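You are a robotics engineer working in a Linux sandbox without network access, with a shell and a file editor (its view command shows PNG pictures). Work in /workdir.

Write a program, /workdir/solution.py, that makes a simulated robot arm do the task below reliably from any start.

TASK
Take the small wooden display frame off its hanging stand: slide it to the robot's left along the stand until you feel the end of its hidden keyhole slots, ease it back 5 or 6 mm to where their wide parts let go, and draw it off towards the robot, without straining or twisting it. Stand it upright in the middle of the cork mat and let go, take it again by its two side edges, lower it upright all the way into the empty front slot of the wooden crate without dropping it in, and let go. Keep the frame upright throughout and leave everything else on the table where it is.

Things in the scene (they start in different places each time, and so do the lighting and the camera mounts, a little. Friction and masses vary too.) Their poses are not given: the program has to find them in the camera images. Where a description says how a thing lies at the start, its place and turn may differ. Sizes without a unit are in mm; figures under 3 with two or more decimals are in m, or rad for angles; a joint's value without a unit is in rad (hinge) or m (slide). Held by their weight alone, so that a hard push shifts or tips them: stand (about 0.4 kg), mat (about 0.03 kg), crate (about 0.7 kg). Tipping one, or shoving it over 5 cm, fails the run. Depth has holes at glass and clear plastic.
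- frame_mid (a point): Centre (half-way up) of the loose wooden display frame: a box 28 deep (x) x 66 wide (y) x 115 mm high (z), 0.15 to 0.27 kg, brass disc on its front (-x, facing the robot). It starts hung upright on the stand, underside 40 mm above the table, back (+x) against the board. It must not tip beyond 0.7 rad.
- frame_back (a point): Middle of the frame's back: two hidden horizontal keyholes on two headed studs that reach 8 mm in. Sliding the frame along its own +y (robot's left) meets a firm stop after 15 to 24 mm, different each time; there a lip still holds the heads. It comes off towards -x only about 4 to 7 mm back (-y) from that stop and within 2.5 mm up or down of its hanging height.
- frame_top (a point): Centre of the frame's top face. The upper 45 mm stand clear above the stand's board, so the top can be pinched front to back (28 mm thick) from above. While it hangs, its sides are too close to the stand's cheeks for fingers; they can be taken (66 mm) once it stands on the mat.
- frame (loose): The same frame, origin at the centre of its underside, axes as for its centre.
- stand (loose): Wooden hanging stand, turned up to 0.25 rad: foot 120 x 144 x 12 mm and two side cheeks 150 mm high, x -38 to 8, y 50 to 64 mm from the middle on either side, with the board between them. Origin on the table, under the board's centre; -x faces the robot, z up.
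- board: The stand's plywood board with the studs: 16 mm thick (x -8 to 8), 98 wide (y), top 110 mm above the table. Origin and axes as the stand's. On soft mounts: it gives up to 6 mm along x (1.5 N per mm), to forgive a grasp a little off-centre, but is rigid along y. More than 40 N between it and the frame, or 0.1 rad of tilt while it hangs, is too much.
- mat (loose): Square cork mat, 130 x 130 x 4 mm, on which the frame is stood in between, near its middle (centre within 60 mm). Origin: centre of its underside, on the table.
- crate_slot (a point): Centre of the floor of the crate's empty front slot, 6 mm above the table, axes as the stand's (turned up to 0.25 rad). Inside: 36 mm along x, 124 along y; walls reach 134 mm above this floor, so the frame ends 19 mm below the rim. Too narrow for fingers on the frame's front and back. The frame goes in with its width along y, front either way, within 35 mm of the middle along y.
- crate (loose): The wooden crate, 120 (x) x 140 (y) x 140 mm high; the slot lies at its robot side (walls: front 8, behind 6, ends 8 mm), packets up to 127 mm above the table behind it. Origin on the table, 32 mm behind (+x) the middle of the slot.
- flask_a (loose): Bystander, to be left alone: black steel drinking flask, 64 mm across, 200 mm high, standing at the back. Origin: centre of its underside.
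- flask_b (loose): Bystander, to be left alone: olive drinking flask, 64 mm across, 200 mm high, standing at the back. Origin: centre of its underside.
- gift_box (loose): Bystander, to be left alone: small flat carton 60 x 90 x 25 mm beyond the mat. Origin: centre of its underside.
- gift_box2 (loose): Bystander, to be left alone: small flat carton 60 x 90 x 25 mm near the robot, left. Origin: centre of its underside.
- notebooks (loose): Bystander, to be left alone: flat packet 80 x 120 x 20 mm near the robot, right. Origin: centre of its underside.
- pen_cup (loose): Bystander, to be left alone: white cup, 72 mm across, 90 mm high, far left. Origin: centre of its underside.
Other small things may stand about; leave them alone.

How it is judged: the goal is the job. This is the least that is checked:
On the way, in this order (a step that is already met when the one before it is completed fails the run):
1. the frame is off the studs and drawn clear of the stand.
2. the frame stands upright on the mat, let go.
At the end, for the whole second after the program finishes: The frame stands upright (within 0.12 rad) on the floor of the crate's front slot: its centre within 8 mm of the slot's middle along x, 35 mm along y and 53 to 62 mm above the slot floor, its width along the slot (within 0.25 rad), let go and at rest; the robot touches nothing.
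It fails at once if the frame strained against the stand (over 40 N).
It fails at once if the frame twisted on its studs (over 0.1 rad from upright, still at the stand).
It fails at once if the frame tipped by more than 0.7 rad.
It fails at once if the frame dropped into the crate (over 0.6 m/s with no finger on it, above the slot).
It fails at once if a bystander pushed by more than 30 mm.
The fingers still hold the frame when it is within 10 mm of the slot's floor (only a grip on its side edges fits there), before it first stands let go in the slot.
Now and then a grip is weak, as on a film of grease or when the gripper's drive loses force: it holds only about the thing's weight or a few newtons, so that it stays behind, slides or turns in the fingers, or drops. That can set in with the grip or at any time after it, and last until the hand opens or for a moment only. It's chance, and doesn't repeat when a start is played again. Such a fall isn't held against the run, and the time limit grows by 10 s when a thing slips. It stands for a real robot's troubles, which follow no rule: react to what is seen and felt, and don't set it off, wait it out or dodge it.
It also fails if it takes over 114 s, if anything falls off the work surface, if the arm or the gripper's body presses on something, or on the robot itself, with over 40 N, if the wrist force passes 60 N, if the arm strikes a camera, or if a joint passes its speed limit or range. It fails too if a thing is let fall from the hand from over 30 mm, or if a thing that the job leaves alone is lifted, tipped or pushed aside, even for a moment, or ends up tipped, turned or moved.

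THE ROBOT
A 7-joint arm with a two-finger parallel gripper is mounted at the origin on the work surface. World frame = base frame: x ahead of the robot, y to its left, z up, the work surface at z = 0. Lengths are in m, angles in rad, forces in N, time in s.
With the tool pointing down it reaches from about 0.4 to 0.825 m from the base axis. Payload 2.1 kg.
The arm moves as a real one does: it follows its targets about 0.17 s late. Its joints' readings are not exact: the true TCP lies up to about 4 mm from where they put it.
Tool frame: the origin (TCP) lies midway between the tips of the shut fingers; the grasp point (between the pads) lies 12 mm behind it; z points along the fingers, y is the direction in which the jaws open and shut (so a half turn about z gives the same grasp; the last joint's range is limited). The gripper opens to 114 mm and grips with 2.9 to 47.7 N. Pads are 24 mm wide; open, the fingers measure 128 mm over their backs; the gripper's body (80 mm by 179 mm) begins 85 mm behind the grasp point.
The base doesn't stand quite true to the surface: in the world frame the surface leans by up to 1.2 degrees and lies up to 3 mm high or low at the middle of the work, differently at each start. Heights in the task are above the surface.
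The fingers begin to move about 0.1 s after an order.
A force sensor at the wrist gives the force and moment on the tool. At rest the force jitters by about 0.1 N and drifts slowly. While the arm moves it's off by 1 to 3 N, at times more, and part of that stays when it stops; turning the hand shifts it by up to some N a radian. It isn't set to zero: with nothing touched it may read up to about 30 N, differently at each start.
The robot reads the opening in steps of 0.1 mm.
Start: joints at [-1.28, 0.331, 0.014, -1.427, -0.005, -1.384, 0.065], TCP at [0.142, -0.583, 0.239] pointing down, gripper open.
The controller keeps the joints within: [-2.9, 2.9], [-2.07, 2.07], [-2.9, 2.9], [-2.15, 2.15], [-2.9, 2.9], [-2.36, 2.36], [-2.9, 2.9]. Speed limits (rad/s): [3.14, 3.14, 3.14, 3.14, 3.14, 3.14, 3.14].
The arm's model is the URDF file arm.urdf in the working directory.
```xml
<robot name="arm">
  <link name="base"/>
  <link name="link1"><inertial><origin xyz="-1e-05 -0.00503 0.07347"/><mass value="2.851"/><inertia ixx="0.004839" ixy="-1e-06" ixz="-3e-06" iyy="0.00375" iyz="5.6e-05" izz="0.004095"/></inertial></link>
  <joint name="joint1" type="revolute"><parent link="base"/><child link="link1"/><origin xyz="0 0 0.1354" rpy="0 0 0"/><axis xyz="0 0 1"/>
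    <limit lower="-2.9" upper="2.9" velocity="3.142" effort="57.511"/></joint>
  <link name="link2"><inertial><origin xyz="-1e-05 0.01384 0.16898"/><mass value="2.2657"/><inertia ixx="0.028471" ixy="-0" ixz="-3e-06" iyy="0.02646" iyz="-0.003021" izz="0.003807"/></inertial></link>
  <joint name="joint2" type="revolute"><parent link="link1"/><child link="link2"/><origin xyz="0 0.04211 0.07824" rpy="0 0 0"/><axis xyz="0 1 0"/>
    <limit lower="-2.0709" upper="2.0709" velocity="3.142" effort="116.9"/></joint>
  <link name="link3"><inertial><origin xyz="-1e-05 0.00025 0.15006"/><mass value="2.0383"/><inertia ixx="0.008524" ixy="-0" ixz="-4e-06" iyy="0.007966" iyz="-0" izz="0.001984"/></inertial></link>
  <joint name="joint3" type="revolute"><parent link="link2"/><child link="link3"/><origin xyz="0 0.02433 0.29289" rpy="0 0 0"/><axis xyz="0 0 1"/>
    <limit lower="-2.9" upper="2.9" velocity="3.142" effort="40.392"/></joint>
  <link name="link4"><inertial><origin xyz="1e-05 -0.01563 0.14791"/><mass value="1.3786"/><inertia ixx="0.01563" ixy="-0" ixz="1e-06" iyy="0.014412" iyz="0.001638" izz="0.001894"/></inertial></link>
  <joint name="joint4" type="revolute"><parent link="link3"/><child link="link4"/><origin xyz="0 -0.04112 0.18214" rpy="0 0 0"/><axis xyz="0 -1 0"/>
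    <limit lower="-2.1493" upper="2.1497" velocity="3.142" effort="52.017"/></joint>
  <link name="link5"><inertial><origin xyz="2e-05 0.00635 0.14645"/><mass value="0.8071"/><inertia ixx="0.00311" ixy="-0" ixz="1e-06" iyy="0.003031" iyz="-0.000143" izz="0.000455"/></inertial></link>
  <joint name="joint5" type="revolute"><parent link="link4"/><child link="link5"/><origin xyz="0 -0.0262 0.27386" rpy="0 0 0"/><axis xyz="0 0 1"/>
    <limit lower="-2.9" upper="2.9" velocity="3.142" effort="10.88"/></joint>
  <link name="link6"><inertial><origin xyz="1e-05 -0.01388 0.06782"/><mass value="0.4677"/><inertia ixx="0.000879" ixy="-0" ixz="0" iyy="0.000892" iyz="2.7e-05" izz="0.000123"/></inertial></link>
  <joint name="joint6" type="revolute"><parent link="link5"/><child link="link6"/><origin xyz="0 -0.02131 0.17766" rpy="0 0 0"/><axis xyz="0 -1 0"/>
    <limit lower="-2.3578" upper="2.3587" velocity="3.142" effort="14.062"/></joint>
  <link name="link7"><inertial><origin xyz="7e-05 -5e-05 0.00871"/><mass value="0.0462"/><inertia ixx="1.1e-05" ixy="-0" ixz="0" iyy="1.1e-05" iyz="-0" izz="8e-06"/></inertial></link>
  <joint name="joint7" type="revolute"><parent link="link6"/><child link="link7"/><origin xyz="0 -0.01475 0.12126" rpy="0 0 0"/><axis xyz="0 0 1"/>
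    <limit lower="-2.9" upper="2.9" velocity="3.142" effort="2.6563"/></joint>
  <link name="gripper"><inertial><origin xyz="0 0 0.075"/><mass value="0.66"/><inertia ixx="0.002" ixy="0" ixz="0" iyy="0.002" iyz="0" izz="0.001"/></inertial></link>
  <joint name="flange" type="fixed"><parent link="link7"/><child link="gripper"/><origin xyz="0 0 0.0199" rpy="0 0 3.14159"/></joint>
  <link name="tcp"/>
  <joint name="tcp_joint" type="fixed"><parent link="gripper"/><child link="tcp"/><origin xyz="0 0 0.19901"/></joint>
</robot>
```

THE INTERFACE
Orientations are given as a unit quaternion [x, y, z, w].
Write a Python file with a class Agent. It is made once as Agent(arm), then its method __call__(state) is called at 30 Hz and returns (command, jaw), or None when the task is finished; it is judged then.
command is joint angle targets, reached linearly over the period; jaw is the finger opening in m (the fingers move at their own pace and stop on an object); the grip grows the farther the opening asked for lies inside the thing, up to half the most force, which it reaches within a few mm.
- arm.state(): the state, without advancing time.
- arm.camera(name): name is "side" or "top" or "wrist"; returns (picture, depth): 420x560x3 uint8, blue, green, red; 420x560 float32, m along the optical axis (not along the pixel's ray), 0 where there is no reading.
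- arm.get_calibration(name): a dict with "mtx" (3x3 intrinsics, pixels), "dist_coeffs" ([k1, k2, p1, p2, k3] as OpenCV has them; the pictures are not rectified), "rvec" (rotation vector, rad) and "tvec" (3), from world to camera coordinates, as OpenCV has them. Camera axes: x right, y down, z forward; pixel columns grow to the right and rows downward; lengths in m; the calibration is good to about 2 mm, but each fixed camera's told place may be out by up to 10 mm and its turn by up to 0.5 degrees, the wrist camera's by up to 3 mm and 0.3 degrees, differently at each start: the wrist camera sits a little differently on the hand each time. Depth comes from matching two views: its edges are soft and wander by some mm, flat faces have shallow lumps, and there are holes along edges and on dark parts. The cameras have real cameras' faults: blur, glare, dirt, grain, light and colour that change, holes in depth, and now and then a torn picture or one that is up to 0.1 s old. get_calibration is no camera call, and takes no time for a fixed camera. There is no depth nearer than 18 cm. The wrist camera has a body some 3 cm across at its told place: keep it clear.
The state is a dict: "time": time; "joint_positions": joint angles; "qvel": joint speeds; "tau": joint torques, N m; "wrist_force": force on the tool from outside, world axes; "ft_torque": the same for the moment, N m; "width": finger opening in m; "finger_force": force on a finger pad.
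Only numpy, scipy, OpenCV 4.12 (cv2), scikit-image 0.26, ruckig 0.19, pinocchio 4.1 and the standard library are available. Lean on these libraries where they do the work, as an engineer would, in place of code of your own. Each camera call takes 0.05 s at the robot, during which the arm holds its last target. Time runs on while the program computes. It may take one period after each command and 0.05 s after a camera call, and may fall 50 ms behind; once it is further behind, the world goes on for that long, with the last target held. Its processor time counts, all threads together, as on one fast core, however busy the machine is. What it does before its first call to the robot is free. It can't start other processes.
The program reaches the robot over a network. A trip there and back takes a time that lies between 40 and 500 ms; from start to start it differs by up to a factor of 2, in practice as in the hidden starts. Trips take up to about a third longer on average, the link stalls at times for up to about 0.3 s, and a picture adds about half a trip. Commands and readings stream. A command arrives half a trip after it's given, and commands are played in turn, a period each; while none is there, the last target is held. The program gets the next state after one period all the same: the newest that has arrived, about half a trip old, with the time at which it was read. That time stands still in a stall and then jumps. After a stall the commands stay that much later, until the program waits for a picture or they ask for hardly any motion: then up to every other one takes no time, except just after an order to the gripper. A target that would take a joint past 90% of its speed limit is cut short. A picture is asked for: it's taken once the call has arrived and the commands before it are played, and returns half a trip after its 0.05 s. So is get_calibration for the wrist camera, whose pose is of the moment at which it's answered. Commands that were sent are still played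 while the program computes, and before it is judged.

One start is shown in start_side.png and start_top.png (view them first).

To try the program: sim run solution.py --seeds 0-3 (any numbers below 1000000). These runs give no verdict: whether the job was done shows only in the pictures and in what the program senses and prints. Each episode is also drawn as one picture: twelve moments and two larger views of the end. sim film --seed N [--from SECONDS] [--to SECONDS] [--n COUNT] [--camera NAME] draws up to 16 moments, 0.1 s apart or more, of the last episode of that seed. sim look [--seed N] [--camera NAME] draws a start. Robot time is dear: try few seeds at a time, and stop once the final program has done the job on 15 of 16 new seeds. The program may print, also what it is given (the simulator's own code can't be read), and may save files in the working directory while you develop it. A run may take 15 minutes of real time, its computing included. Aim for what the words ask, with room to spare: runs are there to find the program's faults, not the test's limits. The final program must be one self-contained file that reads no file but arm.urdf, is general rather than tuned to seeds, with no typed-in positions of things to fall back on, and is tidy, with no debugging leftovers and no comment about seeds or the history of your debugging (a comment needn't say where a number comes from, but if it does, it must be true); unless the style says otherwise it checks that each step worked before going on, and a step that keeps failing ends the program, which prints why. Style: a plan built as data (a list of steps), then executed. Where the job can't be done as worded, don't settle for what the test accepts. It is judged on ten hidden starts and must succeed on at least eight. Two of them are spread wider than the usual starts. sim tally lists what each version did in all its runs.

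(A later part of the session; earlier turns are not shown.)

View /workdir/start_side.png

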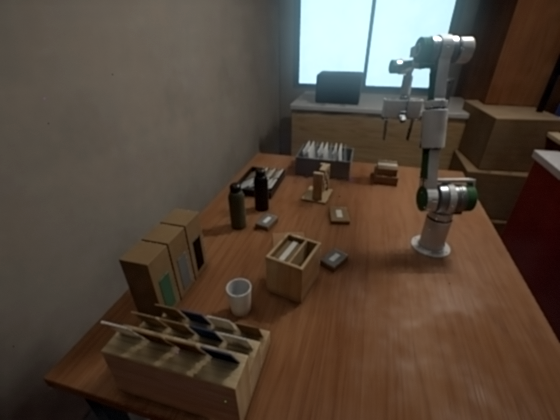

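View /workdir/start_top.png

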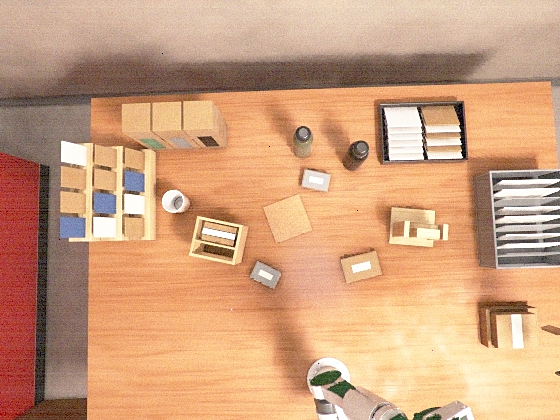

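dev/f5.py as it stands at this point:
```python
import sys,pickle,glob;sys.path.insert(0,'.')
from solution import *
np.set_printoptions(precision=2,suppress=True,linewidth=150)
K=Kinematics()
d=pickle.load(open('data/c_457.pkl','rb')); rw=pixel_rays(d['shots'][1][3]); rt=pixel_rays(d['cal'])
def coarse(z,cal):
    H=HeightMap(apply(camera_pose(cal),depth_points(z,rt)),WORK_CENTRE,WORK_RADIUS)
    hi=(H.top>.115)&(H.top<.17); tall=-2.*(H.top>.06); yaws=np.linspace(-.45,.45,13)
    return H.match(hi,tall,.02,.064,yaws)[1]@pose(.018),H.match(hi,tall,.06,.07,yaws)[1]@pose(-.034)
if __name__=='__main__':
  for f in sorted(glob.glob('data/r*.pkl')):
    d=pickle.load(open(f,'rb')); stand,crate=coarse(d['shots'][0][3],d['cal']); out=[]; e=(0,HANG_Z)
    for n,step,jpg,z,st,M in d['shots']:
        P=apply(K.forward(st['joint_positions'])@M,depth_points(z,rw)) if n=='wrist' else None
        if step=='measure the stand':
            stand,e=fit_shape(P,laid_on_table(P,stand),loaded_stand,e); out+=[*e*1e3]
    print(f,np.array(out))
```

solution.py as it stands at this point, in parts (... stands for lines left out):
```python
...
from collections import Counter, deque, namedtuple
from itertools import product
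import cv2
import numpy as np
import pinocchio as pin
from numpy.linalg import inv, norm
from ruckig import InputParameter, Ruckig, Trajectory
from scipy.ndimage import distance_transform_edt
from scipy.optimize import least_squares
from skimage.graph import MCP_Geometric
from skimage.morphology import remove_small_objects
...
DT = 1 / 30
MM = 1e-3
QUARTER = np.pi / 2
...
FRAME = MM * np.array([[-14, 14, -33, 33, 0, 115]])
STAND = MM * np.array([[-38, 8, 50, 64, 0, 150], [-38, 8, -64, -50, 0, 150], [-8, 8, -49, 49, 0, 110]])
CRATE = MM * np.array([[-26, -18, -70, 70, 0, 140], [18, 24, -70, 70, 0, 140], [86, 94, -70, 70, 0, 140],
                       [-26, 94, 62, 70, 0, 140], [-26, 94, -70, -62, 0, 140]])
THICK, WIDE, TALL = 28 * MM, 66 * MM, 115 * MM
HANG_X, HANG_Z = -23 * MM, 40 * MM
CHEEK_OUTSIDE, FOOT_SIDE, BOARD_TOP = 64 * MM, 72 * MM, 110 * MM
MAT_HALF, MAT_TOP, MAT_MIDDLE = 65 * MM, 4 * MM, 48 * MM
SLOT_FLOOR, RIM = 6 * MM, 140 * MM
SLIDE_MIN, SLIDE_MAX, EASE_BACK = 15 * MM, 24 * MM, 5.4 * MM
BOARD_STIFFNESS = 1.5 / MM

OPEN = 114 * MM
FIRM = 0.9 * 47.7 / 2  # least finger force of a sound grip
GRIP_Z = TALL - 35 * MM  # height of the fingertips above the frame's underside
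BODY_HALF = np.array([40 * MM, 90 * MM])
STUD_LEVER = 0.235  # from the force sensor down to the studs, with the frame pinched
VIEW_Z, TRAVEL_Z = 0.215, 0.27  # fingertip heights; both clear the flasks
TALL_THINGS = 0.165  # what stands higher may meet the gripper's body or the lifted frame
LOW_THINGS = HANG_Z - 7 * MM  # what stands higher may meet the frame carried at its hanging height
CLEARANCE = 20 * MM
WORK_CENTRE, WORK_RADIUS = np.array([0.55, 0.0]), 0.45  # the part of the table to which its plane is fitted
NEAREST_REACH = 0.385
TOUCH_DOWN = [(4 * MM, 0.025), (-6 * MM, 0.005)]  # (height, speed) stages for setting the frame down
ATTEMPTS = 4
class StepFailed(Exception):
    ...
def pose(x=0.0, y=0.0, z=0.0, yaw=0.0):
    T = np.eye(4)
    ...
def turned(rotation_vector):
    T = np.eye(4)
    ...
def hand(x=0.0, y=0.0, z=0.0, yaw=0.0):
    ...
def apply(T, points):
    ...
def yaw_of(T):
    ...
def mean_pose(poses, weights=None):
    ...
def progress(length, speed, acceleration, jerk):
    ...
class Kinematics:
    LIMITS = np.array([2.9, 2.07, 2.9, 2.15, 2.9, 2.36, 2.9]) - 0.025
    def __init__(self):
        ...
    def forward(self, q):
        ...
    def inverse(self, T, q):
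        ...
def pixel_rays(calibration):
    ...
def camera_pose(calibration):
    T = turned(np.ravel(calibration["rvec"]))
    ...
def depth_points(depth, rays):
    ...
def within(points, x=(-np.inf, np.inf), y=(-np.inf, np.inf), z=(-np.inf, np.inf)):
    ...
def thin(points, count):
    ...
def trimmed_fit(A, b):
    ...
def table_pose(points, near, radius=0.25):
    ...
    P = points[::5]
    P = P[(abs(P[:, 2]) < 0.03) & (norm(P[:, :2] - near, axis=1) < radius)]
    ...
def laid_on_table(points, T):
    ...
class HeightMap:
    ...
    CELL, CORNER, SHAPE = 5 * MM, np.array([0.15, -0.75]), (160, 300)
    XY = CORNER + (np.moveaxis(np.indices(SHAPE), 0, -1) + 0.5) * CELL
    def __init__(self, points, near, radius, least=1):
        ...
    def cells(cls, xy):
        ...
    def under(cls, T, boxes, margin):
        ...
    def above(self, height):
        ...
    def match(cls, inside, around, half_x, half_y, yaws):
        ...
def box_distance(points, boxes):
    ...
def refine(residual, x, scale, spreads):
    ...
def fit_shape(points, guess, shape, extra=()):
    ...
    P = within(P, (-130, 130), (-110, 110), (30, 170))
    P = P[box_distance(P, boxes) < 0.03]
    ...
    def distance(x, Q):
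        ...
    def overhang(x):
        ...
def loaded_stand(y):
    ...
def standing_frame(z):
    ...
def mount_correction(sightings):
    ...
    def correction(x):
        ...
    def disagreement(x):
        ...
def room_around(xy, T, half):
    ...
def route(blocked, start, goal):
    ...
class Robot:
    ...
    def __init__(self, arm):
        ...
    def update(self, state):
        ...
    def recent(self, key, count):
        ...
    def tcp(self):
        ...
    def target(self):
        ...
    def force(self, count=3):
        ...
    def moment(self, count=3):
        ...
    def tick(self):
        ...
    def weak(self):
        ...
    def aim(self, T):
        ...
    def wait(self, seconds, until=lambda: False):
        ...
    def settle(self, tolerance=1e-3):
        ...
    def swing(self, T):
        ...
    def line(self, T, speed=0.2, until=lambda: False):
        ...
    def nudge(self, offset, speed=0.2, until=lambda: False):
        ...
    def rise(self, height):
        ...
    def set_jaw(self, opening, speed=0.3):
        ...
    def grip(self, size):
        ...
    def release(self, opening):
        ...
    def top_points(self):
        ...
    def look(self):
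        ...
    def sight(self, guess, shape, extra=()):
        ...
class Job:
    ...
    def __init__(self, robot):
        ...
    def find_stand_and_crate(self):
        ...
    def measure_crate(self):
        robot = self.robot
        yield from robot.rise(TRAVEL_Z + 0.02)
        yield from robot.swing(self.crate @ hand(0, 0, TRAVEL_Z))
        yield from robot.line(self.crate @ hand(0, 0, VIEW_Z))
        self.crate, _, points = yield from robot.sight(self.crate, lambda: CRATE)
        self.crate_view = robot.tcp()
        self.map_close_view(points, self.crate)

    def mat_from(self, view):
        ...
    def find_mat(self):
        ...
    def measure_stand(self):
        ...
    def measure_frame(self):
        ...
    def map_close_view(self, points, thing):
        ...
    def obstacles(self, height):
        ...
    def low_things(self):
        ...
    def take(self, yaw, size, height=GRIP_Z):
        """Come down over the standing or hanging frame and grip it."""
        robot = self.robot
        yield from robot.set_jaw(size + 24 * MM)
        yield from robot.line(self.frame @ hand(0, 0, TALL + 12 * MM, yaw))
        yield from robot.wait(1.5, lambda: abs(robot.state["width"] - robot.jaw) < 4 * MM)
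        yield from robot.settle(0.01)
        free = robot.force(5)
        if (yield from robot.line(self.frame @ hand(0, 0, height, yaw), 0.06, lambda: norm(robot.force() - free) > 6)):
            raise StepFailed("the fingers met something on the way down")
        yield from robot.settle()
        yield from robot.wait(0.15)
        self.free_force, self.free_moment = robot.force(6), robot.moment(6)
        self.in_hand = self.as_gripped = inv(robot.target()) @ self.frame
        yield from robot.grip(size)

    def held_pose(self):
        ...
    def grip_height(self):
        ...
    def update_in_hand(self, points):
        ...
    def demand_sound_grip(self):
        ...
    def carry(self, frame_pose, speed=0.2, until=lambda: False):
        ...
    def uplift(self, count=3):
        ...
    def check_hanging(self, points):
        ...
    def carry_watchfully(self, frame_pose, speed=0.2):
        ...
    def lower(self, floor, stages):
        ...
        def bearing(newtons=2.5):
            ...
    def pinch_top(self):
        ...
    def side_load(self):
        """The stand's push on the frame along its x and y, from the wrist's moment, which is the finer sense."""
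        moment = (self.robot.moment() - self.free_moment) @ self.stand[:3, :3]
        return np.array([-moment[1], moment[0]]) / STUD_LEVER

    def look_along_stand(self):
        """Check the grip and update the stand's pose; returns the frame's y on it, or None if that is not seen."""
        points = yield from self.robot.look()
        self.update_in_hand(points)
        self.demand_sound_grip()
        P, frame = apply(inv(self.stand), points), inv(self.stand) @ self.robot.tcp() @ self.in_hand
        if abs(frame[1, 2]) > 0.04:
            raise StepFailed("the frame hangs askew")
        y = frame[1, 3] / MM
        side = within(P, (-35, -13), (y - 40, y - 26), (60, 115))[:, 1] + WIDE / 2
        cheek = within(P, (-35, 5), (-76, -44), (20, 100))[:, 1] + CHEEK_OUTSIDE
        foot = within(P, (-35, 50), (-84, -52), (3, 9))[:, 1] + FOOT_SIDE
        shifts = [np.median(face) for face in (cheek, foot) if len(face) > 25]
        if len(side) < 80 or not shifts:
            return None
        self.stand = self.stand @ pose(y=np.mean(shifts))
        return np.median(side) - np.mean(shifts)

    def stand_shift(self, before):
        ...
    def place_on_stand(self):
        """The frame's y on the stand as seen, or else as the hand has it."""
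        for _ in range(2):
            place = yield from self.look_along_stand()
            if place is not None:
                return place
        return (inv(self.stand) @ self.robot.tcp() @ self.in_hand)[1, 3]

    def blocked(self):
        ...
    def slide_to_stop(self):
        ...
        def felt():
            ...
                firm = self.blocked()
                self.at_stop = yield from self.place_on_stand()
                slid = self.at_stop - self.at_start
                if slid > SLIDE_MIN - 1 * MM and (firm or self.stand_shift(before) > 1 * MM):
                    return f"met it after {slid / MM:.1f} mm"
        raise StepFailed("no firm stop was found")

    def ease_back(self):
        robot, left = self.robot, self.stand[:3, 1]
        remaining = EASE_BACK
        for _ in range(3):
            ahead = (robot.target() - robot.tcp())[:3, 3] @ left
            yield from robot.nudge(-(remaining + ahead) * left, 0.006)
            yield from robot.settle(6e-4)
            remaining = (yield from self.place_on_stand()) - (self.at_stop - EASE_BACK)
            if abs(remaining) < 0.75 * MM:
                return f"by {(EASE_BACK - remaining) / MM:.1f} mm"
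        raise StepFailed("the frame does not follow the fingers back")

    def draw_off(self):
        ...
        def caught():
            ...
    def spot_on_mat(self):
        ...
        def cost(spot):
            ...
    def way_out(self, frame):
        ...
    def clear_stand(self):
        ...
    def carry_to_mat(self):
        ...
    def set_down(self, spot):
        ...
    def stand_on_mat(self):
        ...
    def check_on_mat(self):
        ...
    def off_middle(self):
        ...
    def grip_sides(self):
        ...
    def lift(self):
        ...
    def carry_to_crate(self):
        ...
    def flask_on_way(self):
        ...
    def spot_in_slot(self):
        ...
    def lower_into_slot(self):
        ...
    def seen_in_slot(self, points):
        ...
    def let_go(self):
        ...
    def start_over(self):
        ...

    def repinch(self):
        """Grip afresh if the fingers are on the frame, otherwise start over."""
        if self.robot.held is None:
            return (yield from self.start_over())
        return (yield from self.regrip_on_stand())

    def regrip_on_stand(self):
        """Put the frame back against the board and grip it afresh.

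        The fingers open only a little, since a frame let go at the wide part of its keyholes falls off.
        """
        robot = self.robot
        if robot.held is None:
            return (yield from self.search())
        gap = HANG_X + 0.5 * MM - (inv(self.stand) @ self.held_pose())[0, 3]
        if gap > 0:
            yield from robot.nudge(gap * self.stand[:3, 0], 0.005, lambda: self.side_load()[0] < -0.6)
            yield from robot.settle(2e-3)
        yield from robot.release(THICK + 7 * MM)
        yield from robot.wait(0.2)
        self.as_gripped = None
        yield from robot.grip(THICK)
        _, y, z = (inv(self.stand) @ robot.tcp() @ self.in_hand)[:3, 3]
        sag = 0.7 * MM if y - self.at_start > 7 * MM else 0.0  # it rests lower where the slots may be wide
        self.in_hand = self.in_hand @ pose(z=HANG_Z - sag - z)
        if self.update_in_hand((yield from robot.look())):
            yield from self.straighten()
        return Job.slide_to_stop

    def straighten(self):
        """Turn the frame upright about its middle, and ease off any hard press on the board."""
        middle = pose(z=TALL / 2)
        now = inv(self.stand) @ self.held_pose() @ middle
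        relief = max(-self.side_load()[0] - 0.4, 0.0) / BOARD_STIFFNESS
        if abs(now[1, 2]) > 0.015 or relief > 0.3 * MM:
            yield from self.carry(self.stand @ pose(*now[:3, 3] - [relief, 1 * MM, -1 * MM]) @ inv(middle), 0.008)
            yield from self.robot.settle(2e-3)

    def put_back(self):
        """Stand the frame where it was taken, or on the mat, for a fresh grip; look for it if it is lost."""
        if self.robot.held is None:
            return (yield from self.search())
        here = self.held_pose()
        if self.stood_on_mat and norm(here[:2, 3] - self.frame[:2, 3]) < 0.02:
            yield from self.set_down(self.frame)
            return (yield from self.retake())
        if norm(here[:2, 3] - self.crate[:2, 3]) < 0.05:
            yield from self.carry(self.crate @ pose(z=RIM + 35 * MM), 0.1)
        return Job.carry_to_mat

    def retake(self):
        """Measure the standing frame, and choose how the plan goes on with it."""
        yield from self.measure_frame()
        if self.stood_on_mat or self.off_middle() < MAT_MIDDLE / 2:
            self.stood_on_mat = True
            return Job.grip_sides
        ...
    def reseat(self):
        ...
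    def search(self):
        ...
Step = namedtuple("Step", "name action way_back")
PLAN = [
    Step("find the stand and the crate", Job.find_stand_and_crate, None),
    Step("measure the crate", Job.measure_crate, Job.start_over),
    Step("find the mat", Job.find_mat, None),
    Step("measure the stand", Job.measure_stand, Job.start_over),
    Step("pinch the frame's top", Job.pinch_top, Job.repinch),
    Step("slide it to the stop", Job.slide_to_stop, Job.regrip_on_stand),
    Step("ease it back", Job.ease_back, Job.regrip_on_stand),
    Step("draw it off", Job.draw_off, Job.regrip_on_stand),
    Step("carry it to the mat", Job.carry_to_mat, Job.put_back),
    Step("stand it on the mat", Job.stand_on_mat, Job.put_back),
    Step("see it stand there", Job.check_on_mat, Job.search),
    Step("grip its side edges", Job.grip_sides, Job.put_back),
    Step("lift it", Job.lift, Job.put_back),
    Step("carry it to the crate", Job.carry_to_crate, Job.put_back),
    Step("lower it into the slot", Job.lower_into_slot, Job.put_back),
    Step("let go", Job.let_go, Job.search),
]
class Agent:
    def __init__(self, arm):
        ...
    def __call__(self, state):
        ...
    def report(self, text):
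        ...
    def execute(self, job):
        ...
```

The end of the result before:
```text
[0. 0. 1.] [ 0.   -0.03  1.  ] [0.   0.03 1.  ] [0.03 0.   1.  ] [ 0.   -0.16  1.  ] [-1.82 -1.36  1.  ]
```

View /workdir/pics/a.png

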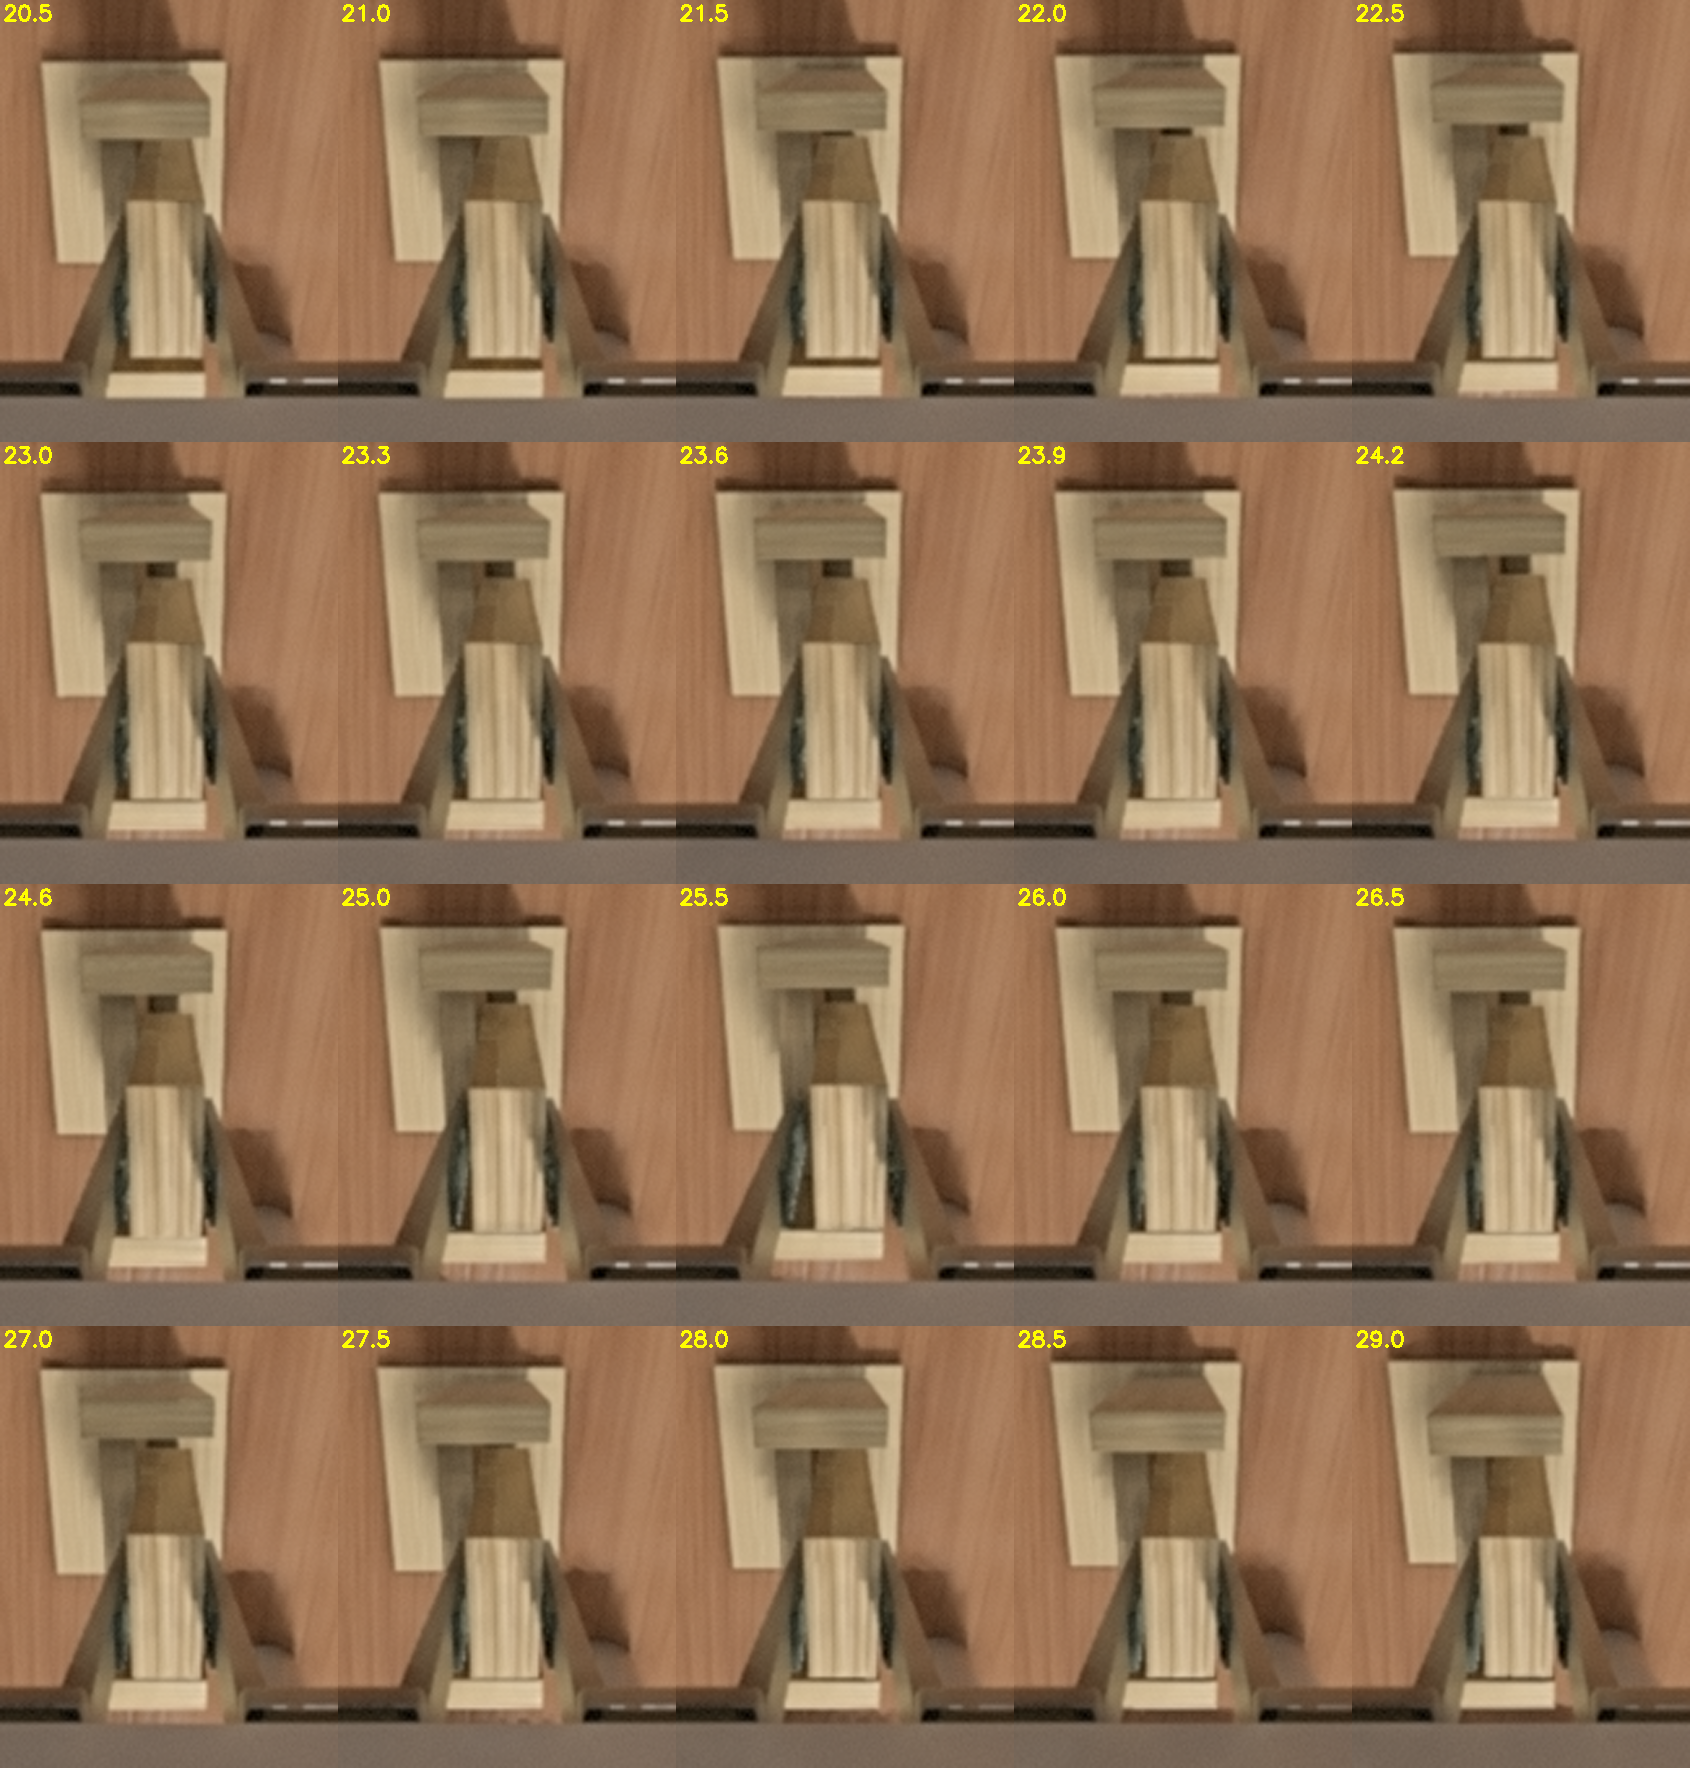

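```bash
cd /workdir && cat > dev/probe.py <<'E'

def _vprobe(self,label):
    robot=self.robot; up=self.stand[:3,2]; start=robot.target(); rows=[]
    def rec():
        rows.append(((inv(self.stand)@robot.tcp())[2,3]*1e3-120,self.uplift(),*self.side_load())); return rows[-1][1]
    yield from robot.nudge(6*MM*up,.003,lambda: rec()<-4.0)
    n=len(rows)
    yield from robot.nudge(-12*MM*up,.003,lambda: rec()>1.5)
    yield from robot.line(start,.005); yield from robot.settle()
    print(label,'y',((inv(self.stand)@robot.tcp())[1,3]-self.at_start)*1e3,'z0',(inv(self.stand)@start)[2,3]*1e3-120)
    R=np.array(rows)
    for part in (R[:n:4],R[n::4]): print('   ',' '.join('%.1f:%.1f'%(a,b) for a,b,_,_ in part))
_slide,_ease=Job.slide_to_stop,Job.ease_back
def pslide(self):
    yield from _vprobe(self,'start')
    print((yield from _slide(self)))
    yield from self.robot.nudge(-2*MM*self.stand[:3,1],.005)
    yield from _vprobe(self,'near stop')
    yield from self.robot.nudge(2*MM*self.stand[:3,1],.005)
    print((yield from _ease(self)))
    yield from _vprobe(self,'wide')
    robot=self.robot
    yield from robot.release(THICK+7*MM); yield from robot.wait(.4)
    self.as_gripped=None
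    yield from robot.grip(THICK)
    self.update_in_hand((yield from robot.look()))
    print('after regrip', (inv(self.stand)@self.held_pose()).round(4), self.uplift(6), self.side_load())
    yield from _vprobe(self,'regripped')
    yield from self.straighten()
    print('after straighten',self.uplift(6), self.side_load())
    yield from _vprobe(self,'straightened')
PLAN[5:]=[Step('probe',pslide,None)]
ATTEMPTS=1
E
cat solution.py dev/probe.py dev/logwrap.py > dev/try.py; sim run dev/try.py --seeds 202
```

```text
seed 202: ran (71.98 s, 0.89 s of it while the program computed)
  peaks (forces smoothed over 0.04 s; joint_speed as a share of its limit): {'wrist_N': 6.35, 'joint_speed': 0.72}
  printed:
    start y 0.0525407994880836 z0 -1.1368683772161603e-13
        0.0:0.3 0.0:0.4 0.0:0.3 0.0:0.3 0.0:0.3 0.0:0.3 0.0:0.1 0.1:-0.0 0.1:-0.5 0.3:-1.9 1.0:-1.8 2.2:-2.3 2.3:-4.1
        2.3:-4.1 2.4:-5.4 3.3:-5.6 3.7:-5.6 3.8:-5.9 3.9:-5.8 3.9:-5.8 3.9:-5.9 3.9:-5.7 3.9:-5.9 3.9:-5.8 3.5:-5.7 2.7:-5.7 2.1:-4.2 2.0:-1.9 1.2:-1.6 0.1:-1.3 0.0:0.1
    met it after 23.2 mm
    near stop y 20.469936441574724 z0 0.7999999999995566
        0.8:-1.8 0.8:-1.8 0.8:-1.6 0.8:-1.6 0.8:-1.5 1.0:-1.7 1.8:-1.6 2.3:-1.6 2.7:-1.8 2.9:-2.0 2.9:-2.7 2.9:-3.7
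        3.0:-4.2 3.0:-5.2 3.4:-5.4 3.8:-5.5 4.1:-5.8 4.2:-6.0 4.3:-5.9 4.3:-6.1 4.2:-5.9 4.2:-6.0 4.3:-5.9 4.3:-5.9 3.9:-5.9 2.9:-4.7 2.8:-2.1 1.7:-1.6 0.6:-1.8 -0.1:-1.7 -0.7:-1.6 -1.0:-1.5 -1.6:-1.6 -2.0:-1.5 -2.1:-1.0 -2.2:-0.4 -2.2:1.3
    by 5.4 mm
    wide y 16.992029072822636 z0 0.7999999999989313
        0.8:-1.7 0.8:-1.7 0.8:-1.7 0.8:-1.7 1.1:-1.7 1.3:-1.8 1.4:-1.9 1.6:-1.8 1.8:-1.9 2.0:-1.9 2.5:-2.0 2.9:-3.6
        2.9:-4.1 3.2:-5.4 3.9:-5.5 4.5:-5.3 4.5:-5.4 4.5:-5.5 4.5:-5.4 4.5:-5.2 4.5:-5.4 4.5:-5.3 4.5:-5.5 4.1:-5.2 3.1:-4.9 2.8:-2.5 2.2:-1.5 1.2:-1.6 0.3:-1.6 -0.3:-1.7 -0.8:-1.6 -1.3:-1.5 -1.6:-1.6 -2.0:-1.7 -2.2:-0.8 -2.2:0.5
    after regrip [[ 1.    -0.    -0.    -0.022]
     [ 0.     1.     0.     0.007]
     [ 0.    -0.     1.     0.041]
     [ 0.     0.     0.     1.   ]] -0.08465194393724396 [-0.064  0.007]
    regripped y 16.569580898267525 z0 0.799999999996615
        1.7:-0.1 1.7:-0.0 1.7:-0.1 1.7:-0.1 1.7:-0.5 1.7:-0.4 1.7:-1.0 2.1:-1.6 2.6:-1.8 3.1:-1.8 3.6:-1.9 4.0:-1.8 4.5:-2.0 4.9:-2.1 5.3:-2.0 5.7:-1.9
        5.9:-1.9 6.2:-2.0 6.6:-2.0 6.7:-2.0 6.7:-2.0 6.6:-1.8 6.6:-1.8 6.6:-1.7 6.6:-1.8 6.2:-1.5 5.6:-1.5 4.5:-1.6 3.6:-1.6 2.9:-1.7 2.4:-1.5 1.9:-1.6 1.9:-1.6 1.7:-0.1 1.6:1.1
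    after straighten 5.824693624351696 [-0.723 -0.233]
    straightened y 16.56821853051358 z0 0.7999999999964729
        1.5:5.8 1.5:5.8 1.5:5.7 1.5:5.7 1.5:5.7 1.5:5.7 1.5:5.6 1.5:5.6 1.5:5.6 1.5:5.6 1.5:5.6 1.5:4.9 1.6:3.5 1.7:0.9 1.8:-1.0 3.5:-1.8
        4.3:-2.0 5.6:-1.7 6.4:-1.7 6.6:-1.7 6.6:-1.8 6.6:-1.8 6.6:-1.9 6.6:-1.9 6.6:-1.9 6.4:-1.9 5.8:-1.8 5.0:-1.7 5.0:-1.7 3.1:-1.7 2.7:-1.6 2.1:-1.6 1.7:-1.1 1.7:0.1 1.6:1.4
     70.5 s  done
    LOG data/r58786.pkl t 70.5
seed 202 drawn, picture: /workdir/pics/film_82_202.png
1 run
```

```bash
cd /workdir && cat > dev/f10.py <<'E'
import sys;sys.path.insert(0,'dev')
from f5 import *
class R:
    def tcp(s): return s.T
for f in sorted(sum([glob.glob(g) for g in sys.argv[1:]],[])):
    d=pickle.load(open(f,'rb'))
    sh=[x for x in d['shots'] if x[0]=='wrist' and abs(x[4]['width']-THICK)<.003]
    if not any('recover' in x[1] or 'probe' in x[1] for x in sh): continue
    print(f); T0=None
    for x in sh:
        if 'mat' in x[1] and 'recover' not in x[1]: continue
        r=R(); r.T=K.forward(x[4]['joint_positions']); r.held=THICK; J=Job(r); J.in_hand=inv(hand(0,0,GRIP_Z,-QUARTER))
        if T0 is None:
            st=[l[0] for l in d['log'] if l[0]['finger_force']>5][0]; T0=K.forward(st['joint_positions'])@J.in_hand
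        ok=J.update_in_hand(apply(r.T@x[5],depth_points(x[3],rw)))
        F=inv(T0)@r.T@J.in_hand; M=F@pose(z=TALL/2)
        print('  %5.1f %-45s %s tilt %+.3f handtilt %+.3f mid y %.1f h %.1f ff %.0f'%(x[4]['time'],x[1],ok,F[1,2],(inv(T0)@r.T)[1,2],M[1,3]*1e3,J.grip_height()*1e3,x[4]['finger_force']))
E
python dev/f10.py 'data/r*.pkl' 'old/r*.pkl'
```

```text
data/r58786.pkl
   26.0 probe                                         True tilt +0.007 handtilt +0.000 mid y 14.1 h 80.0 ff 24
   27.1 probe                                         True tilt -0.002 handtilt +0.000 mid y 16.9 h 80.0 ff 24
   28.2 probe                                         True tilt +0.002 handtilt +0.000 mid y 20.2 h 80.0 ff 24
   29.2 probe                                         True tilt -0.003 handtilt -0.000 mid y 22.6 h 80.0 ff 24
   30.3 probe                                         True tilt -0.002 handtilt -0.001 mid y 24.3 h 80.0 ff 24
   34.3 probe                                         True tilt +0.003 handtilt -0.000 mid y 25.9 h 80.0 ff 24
   44.8 probe                                         True tilt +0.004 handtilt -0.000 mid y 19.2 h 80.0 ff 24
   46.7 probe                                         True tilt -0.001 handtilt +0.000 mid y 21.1 h 80.0 ff 24
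   57.2 probe                                         True tilt +0.002 handtilt -0.002 mid y 21.0 h 80.0 ff 23
old/r11376.pkl
   21.1 recover from failing to pinch the frame's top False tilt +0.001 handtilt -0.001 mid y -0.1 h 80.0 ff 24
   23.5 slide it to the stop                          True tilt -0.011 handtilt -0.000 mid y 15.8 h 80.0 ff 24
   24.7 slide it to the stop                          True tilt -0.009 handtilt +0.000 mid y 18.6 h 80.0 ff 24
   25.8 slide it to the stop                          True tilt -0.001 handtilt +0.000 mid y 21.7 h 80.0 ff 24
   27.0 slide it to the stop                          True tilt -0.004 handtilt -0.000 mid y 24.6 h 80.0 ff 24
   28.1 slide it to the stop                          True tilt -0.010 handtilt -0.001 mid y 26.3 h 80.0 ff 24
   32.1 slide it to the stop                          True tilt -0.003 handtilt -0.000 mid y 27.5 h 80.0 ff 24
   34.2 ease it back                                  True tilt -0.003 handtilt +0.000 mid y 22.4 h 80.0 ff 24
   37.4 draw it off                                   True tilt -0.008 handtilt -0.000 mid y 22.4 h 80.0 ff 24
old/r23037.pkl
   22.0 recover from failing to slide it to the stop  True tilt +0.011 handtilt +0.000 mid y 10.1 h 80.0 ff 24
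   27.6 slide it to the stop                          True tilt +0.029 handtilt +0.011 mid y 19.3 h 80.0 ff 24
   28.1 slide it to the stop                          True tilt +0.043 handtilt +0.011 mid y 19.5 h 80.0 ff 24
   31.4 recover from failing to slide it to the stop  True tilt +0.002 handtilt +0.054 mid y 16.4 h 80.0 ff 24
   34.4 slide it to the stop                          True tilt +0.006 handtilt +0.055 mid y 19.2 h 80.0 ff 24
   37.5 ease it back                                  True tilt +0.007 handtilt +0.056 mid y 13.6 h 80.0 ff 24
   40.6 draw it off                                   True tilt +0.009 handtilt +0.057 mid y 14.3 h 80.0 ff 24
old/r29718.pkl
   26.0 slide it to the stop                          True tilt +0.006 handtilt -0.001 mid y 25.7 h 80.0 ff 24
   28.4 ease it back                                  True tilt +0.006 handtilt -0.000 mid y 20.0 h 80.0 ff 24
   30.9 recover from failing to ease it back          True tilt +0.006 handtilt +0.006 mid y 19.9 h 80.0 ff 6
   33.5 recover from failing to slide it to the stop  True tilt +0.009 handtilt +0.012 mid y 20.0 h 80.0 ff 24
   37.4 slide it to the stop                          True tilt +0.002 handtilt +0.020 mid y 25.1 h 80.0 ff 24
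   39.3 ease it back                                  True tilt +0.004 handtilt +0.022 mid y 19.6 h 80.0 ff 24
   41.4 ease it back                                  True tilt -0.006 handtilt +0.021 mid y 20.8 h 80.0 ff 24
   44.6 draw it off                                   True tilt +0.058 handtilt +0.023 mid y 25.7 h 107.6 ff 0
old/r42245.pkl
   25.8 slide it to the stop                          True tilt +0.007 handtilt -0.003 mid y 20.1 h 80.0 ff 24
   28.6 ease it back                                  True tilt -0.000 handtilt +0.000 mid y 19.3 h 80.0 ff 24
   35.3 recover from failing to draw it off           True tilt +0.019 handtilt +0.000 mid y 19.2 h 80.0 ff 24
   39.1 slide it to the stop                          True tilt +0.005 handtilt +0.018 mid y 21.0 h 80.0 ff 24
   41.6 ease it back                                  True tilt -0.006 handtilt +0.020 mid y 15.6 h 80.0 ff 24
   45.0 draw it off                                   True tilt +0.004 handtilt +0.019 mid y 15.6 h 80.0 ff 24
old/r76302.pkl
   23.1 recover from failing to slide it to the stop  False tilt -0.000 handtilt +0.000 mid y 8.1 h 80.0 ff 24
   29.5 slide it to the stop                          True tilt -0.005 handtilt -0.000 mid y 26.5 h 80.0 ff 24
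   31.4 ease it back                                  True tilt -0.005 handtilt +0.000 mid y 20.9 h 80.0 ff 24
   34.5 recover from failing to ease it back          True tilt -0.008 handtilt -0.004 mid y 21.2 h 80.0 ff 24
   40.0 slide it to the stop                          True tilt +0.006 handtilt -0.012 mid y 28.8 h 80.0 ff 24
   42.7 ease it back                                  True tilt +0.009 handtilt -0.012 mid y 23.1 h 80.0 ff 24
   45.4 draw it off                                   True tilt +0.008 handtilt -0.012 mid y 23.3 h 80.0 ff 24
old/r89197.pkl
   26.3 slide it to the stop                          True tilt +0.090 handtilt -0.000 mid y 20.5 h 80.0 ff 24
   30.5 recover from failing to slide it to the stop  True tilt +0.017 handtilt +0.091 mid y 21.1 h 80.0 ff 24
   33.4 slide it to the stop                          True tilt -0.001 handtilt +0.107 mid y 24.1 h 80.0 ff 24
   35.2 ease it back                                  True tilt -0.003 handtilt +0.108 mid y 18.8 h 80.0 ff 24
   38.7 draw it off                                   True tilt +0.004 handtilt +0.108 mid y 18.7 h 80.0 ff 24
```

```bash
cd /workdir && python - <<'E'
s=open('solution.py').read()
a=s.index('    def regrip_on_stand(self):'); b=s.index('    def put_back(self):')
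s=s[:a]+'''    def regrip_on_stand(self):
        """Put the frame back against the board and grip it afresh, with the hand upright above its middle.

        The fingers open only a little, since a frame let go at the wide part of its keyholes falls off.
        """
        robot = self.robot
        if robot.held is None:
            return (yield from self.search())
        gap = HANG_X + 0.5 * MM - (inv(self.stand) @ self.held_pose())[0, 3]
        if gap > 0:
            yield from robot.nudge(gap * self.stand[:3, 0], 0.005, lambda: self.side_load()[0] < -0.6)
        yield from self.untwist()
        x, y = (inv(self.stand) @ self.held_pose())[0, 3], self.on_stand()[1, 3]
        yield from robot.release(THICK + 7 * MM)
        pinch = hand(0, 0, GRIP_Z, -QUARTER)
        yield from robot.line(self.stand @ pose(x, y, HANG_Z) @ pinch, 0.02)
        yield from robot.settle()
        sag = 0.9 * MM if y - self.at_start > 7 * MM else 0.0  # it rests lower where the slots may be wide
        self.in_hand, self.as_gripped = inv(pinch) @ pose(z=-sag), None
        yield from robot.grip(THICK)
        if self.update_in_hand((yield from robot.look())):
            yield from self.straighten()
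        return Job.slide_to_stop

    def untwist(self):
        """Take back the travel that has turned the frame in a slippery grip: let go askew, it swings further."""
        robot = self.robot
        self.update_in_hand((yield from robot.look()))
        twist = self.on_stand()[1, 2]
        if abs(twist) > 0.015:
            yield from self.move_left(-twist * TWIST_LEVER)

    def straighten(self):
        """Turn the frame upright about its middle, and ease off any hard press on the board."""
        middle = pose(z=TALL / 2)
        now = inv(self.stand) @ self.held_pose() @ middle
        relief = max(-self.side_load()[0] - 0.4, 0.0) / BOARD_STIFFNESS
        if abs(now[1, 2]) > 0.015 or relief > 0.3 * MM:
            x, y, z = now[:3, 3]
            lift = 1 * MM + (y - self.at_start) * now[1, 2]  # turning it back lowers the side where the studs are
            self.in_hand = self.as_gripped = self.in_hand @ pose(z=1 * MM - lift)
            yield from self.carry(self.stand @ pose(x - relief, y - 1 * MM, z + 1 * MM) @ inv(middle), 0.008)
            yield from self.robot.settle(2e-3)

'''+s[b:]
s=s.replace('''            lift = 1 * MM + (y - self.at_start) * now[1, 2]  # turning it back lowers the side where the studs are
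            self.in_hand = self.as_gripped = self.in_hand @ pose(z=1 * MM - lift)
''','''            droop = (y - self.at_start) * now[1, 2]  # askew, it hangs with its middle lower than at the studs
            self.in_hand = self.as_gripped = self.in_hand @ pose(z=-droop)
''')
s=s.replace('''STUD_LEVER = 0.235  # from the force sensor down to the studs, with the frame pinched
''','''STUD_LEVER = 0.235  # from the force sensor down to the studs, with the frame pinched
TWIST_LEVER = 0.07  # from the pads down to the point about which a slipping frame turns on the stand
''')
s=s.replace('''        moment = (self.robot.moment() - self.free_moment) @ self.stand[:3, :3]
        return np.array([-moment[1], moment[0]]) / STUD_LEVER
''','''        moment = (self.robot.moment() - self.free_moment) @ self.stand[:3, :3]
        lean = (inv(self.stand) @ self.robot.tcp())[:2, 2]
        return np.array([-moment[1], moment[0]]) / STUD_LEVER - lean * self.uplift()

    def on_stand(self):
        """The held frame's present pose in the stand's axes."""
        return inv(self.stand) @ self.robot.tcp() @ self.in_hand
''')
s=s.replace('''        P, frame = apply(inv(self.stand), points), inv(self.stand) @ self.robot.tcp() @ self.in_hand
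        if abs(frame[1, 2]) > 0.04:
            raise StepFailed("the frame hangs askew")
''','''        P, frame = apply(inv(self.stand), points), self.on_stand()
        if abs(frame[1, 2]) > 0.04:
            raise StepFailed("the frame hangs askew")
        if self.uplift(6) > 3:
            raise StepFailed("the frame is pressed down on its studs")
''')
s=s.replace('''        return (inv(self.stand) @ self.robot.tcp() @ self.in_hand)[1, 3]
''','''        return self.on_stand()[1, 3]
''')
s=s.replace('''    def ease_back(self):
        robot, left = self.robot, self.stand[:3, 1]
        remaining = EASE_BACK
        for _ in range(3):
            ahead = (robot.target() - robot.tcp())[:3, 3] @ left
            yield from robot.nudge(-(remaining + ahead) * left, 0.006)
            yield from robot.settle(6e-4)
''','''    def move_left(self, distance):
        """Move along the stand from where the hand is, which may be short of its target."""
        robot, left = self.robot, self.stand[:3, 1]
        ahead = (robot.target() - robot.tcp())[:3, 3] @ left
        yield from robot.nudge((distance - ahead) * left, 0.006)
        yield from robot.settle(6e-4)

    def ease_back(self):
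        remaining = EASE_BACK
        for _ in range(3):
            yield from self.move_left(-remaining)
''')
s=s.replace('''        robot = self.robot
        self.update_in_hand((yield from robot.look()))
        twist =''','''        self.update_in_hand((yield from self.robot.look()))
        twist =''')
open('solution.py','w').write(s)
E
cat > dev/grease.py <<'E'

# test harness: lightens the pinch from a given travel on, until the hand opens, hiding it from the program
_call=Agent.__call__
def _gr(s,st):
    if not hasattr(s,'gplan'): s.gplan=list(GREASE); s.g=None; s.y0=None
    real=st['finger_force']
    if s.g is not None and s.hide: st=dict(st,finger_force=23.8)
    r=_call(s,st)
    if r is None: return r
    p=s.rob().tcp()[:3,3]
    if s.y0 is None and s.a.step=='slide it to the stop': s.y0=p
    if s.g is None and s.gplan and s.y0 is not None and s.gplan[0][0] in s.a.step and real>20 and r[1]<.02 and norm(p-s.y0)>s.gplan[0][1]*1e-3:
        s.hide=s.gplan.pop(0)[2]; s.g=st['width']+GOFF; print('GREASE',st['time'],st['width']); s.k=0
    if s.g is not None:
        s.k+=1
        if s.k%20==0: print('   ff %.1f w %.1f'%(real,st['width']*1e3))
        if r[1]>.031: s.g=None
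        else: return r[0],s.g
    return r
Agent.__call__=_gr
_u=Job.update_in_hand
def _uu(self,p):
    ok=_u(self,p)
    if self.robot.held<.04:
        F=self.on_stand(); print('   %.1f'%self.robot.state['time'],ok,'tilt %+.3f hand %+.3f y %.1f z %.1f up %.1f'%(F[1,2],(inv(self.stand)@self.robot.tcp())[1,2],(F[1,3]-self.at_start)*1e3,F[2,3]*1e3,self.uplift()),self.side_load())
    return ok
Job.update_in_hand=_uu
PLAN[8:]=PLAN[8:11]
E
(cat solution.py dev/logwrap.py; echo "GREASE=[('slide',12,True)]; GOFF=0.0"; cat dev/grease.py) > dev/try.py; sim run dev/try.py --seeds 202
```

```text
seed 202: ran (51.92 s, 1.09 s of it while the program computed)
  peaks (forces smoothed over 0.04 s; joint_speed as a share of its limit): {'wrist_N': 7.94, 'joint_speed': 0.72}
  printed:
       19.9 True tilt +0.005 hand -0.000 y 13.7 z 40.7 up -1.7 [-0.628 -0.149]
    GREASE 19.6083 0.027904
       ff 3.2 w 28.0
       20.9 True tilt +0.006 hand -0.000 y 15.3 z 40.8 up -1.6 [0.024 0.021]
       ff 3.2 w 28.0
       22.0 True tilt +0.001 hand +0.000 y 18.4 z 40.8 up -1.8 [ 0.031 -0.007]
       ff 3.2 w 28.0
       23.1 True tilt +0.008 hand +0.000 y 20.9 z 40.8 up -1.8 [-0.001 -0.012]
       ff 3.2 w 28.0
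       ff 3.2 w 28.0
       24.4 True tilt +0.031 hand -0.000 y 21.0 z 40.9 up -1.9 [-0.135 -0.887]
     24.4 s  could not slide it to the stop: the frame has moved in the fingers
       24.7 True tilt +0.052 hand -0.000 y 19.5 z 40.9 up -1.9 [-0.058 -0.886]
       ff 3.0 w 28.0
       ff 3.0 w 28.0
       28.3 True tilt +0.006 hand +0.000 y 17.9 z 39.1 up -0.2 [-0.201  0.073]
       29.4 True tilt +0.009 hand +0.000 y 20.3 z 41.7 up -1.9 [0.007 0.012]
       30.5 True tilt +0.009 hand -0.000 y 21.6 z 40.7 up -1.6 [-0.481 -0.751]
       34.4 True tilt +0.002 hand +0.000 y 23.4 z 40.9 up -1.9 [ 0.107 -1.042]
     34.4 s  slide it to the stop: met it after 22.3 mm
       36.1 True tilt +0.011 hand +0.000 y 16.5 z 40.8 up -1.8 [ 0.016 -0.008]
     36.1 s  ease it back: by 5.4 mm
       39.2 True tilt +0.009 hand -0.000 y 16.0 z 40.8 up -1.6 [-0.003  0.003]
       43.2 True tilt -0.005 hand +0.009 y -271.6 z 37.3 up -1.7 [ 0.016 -0.063]
     50.4 s  see it stand there: 1 mm from the middle
     50.4 s  done
    LOG data/r65182.pkl t 49.8333
seed 202 drawn, picture: /workdir/pics/film_83_202.png
1 run
```

```bash
cd /workdir && (cat solution.py dev/logwrap.py; echo "GREASE=[('slide',12,True),('recover',0,True)]; GOFF=0.0"; cat dev/grease.py; echo "
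_un=Job.untwist; _n=[0]
def _un2(self):
    _n[0]+=1
    if _n[0]>1: yield from _un(self)
    else: yield from self.robot.wait(.5)
Job.untwist=_un2; PLAN[9:]=[]") > dev/try.py; sim run dev/try.py --seeds 202,29 | grep -v ' ff '
```

```text
seed 202: ran (41.64 s, 0.92 s of it while the program computed)
  peaks (forces smoothed over 0.04 s; joint_speed as a share of its limit): {'wrist_N': 2.56, 'joint_speed': 0.72}
  printed:
    GREASE 19.6333 0.027904
       20.0 True tilt +0.008 hand -0.000 y 13.0 z 40.7 up -1.8 [-0.82  -0.183]
       21.0 True tilt +0.011 hand -0.000 y 15.0 z 40.8 up -1.7 [0.008 0.015]
       22.1 True tilt +0.006 hand +0.000 y 17.7 z 40.8 up -1.7 [0.034 0.022]
       23.2 True tilt +0.009 hand +0.000 y 20.3 z 40.8 up -1.7 [0.008 0.029]
       24.5 True tilt +0.010 hand +0.000 y 23.2 z 40.8 up -1.9 [-0.15  -0.854]
       25.1 True tilt +0.028 hand +0.000 y 19.6 z 40.9 up -2.0 [ 0.061 -0.85 ]
     25.1 s  could not slide it to the stop: the frame has moved in the fingers
    GREASE 28.1583 0.027904
       28.6 True tilt +0.035 hand +0.000 y 18.9 z 39.1 up -0.1 [-0.075  0.019]
       31.1 True tilt -0.002 hand +0.035 y 22.5 z 41.4 up -1.7 [-0.261 -0.324]
       31.4 True tilt +0.010 hand +0.035 y 21.7 z 40.8 up -1.5 [-0.416 -0.71 ]
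     31.4 s  slide it to the stop: met it after 22.6 mm
       33.2 True tilt +0.005 hand +0.035 y 16.7 z 40.8 up -1.6 [-0.512 -0.008]
     33.2 s  ease it back: by 5.7 mm
       36.3 True tilt +0.011 hand +0.035 y 16.5 z 40.8 up -1.5 [-0.002 -0.096]
       40.2 True tilt +0.000 hand +0.046 y -272.2 z 37.3 up -1.7 [ 0.033 -0.182]
     40.2 s  done
    LOG data/r60526.pkl t 39.925
seed 29: ran (48.98 s, 0.94 s of it while the program computed)
  peaks (forces smoothed over 0.04 s; joint_speed as a share of its limit): {'wrist_N': 4.42, 'joint_speed': 0.72}
  printed:
       21.0 True tilt +0.003 hand +0.000 y 13.4 z 40.8 up -2.3 [-0.338 -0.069]
    GREASE 20.5917 0.028013000000000003
       22.2 True tilt +0.029 hand +0.000 y 11.9 z 41.4 up 0.8 [-0.193 -0.255]
     22.2 s  could not slide it to the stop: the frame has moved in the fingers
    GREASE 25.1083 0.027904
       25.6 True tilt +0.010 hand +0.000 y 11.8 z 39.3 up -0.1 [-0.336  0.131]
       26.9 True tilt +0.002 hand -0.000 y 15.2 z 40.9 up -2.4 [0.005 0.004]
       28.1 True tilt +0.025 hand -0.001 y 15.6 z 40.7 up -2.3 [-0.097 -0.923]
       28.6 True tilt +0.041 hand +0.000 y 14.2 z 41.1 up -2.3 [-0.031 -1.073]
     28.6 s  could not slide it to the stop: the frame has moved in the fingers
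       28.9 True tilt +0.041 hand +0.000 y 14.2 z 41.1 up -2.2 [ 0.005 -0.961]
       33.9 True tilt +0.005 hand -0.000 y 11.1 z 39.1 up 0.2 [-0.438  0.068]
       35.1 True tilt +0.001 hand -0.000 y 13.9 z 40.9 up -2.4 [-0.313 -0.073]
       36.3 True tilt +0.005 hand -0.001 y 17.4 z 40.7 up -2.4 [-0.261 -0.872]
       36.8 True tilt +0.011 hand -0.000 y 16.2 z 40.8 up -2.5 [-0.056 -1.167]
     36.8 s  slide it to the stop: met it after 16.3 mm
       38.6 True tilt +0.010 hand +0.000 y 10.4 z 40.8 up -2.3 [-0.052  0.007]
     38.6 s  ease it back: by 5.4 mm
       41.9 True tilt +0.005 hand -0.001 y 10.3 z 40.8 up -2.4 [-0.023  0.001]
       47.5 True tilt -0.013 hand +0.008 y -433.4 z 217.3 up -2.4 [-0.025  0.045]
     47.5 s  done
    LOG data/r89197.pkl t 47.1333
seed 29 drawn, picture: /workdir/pics/film_85_29.png
seed 202 drawn, picture: /workdir/pics/film_85_202.png
2 run
```

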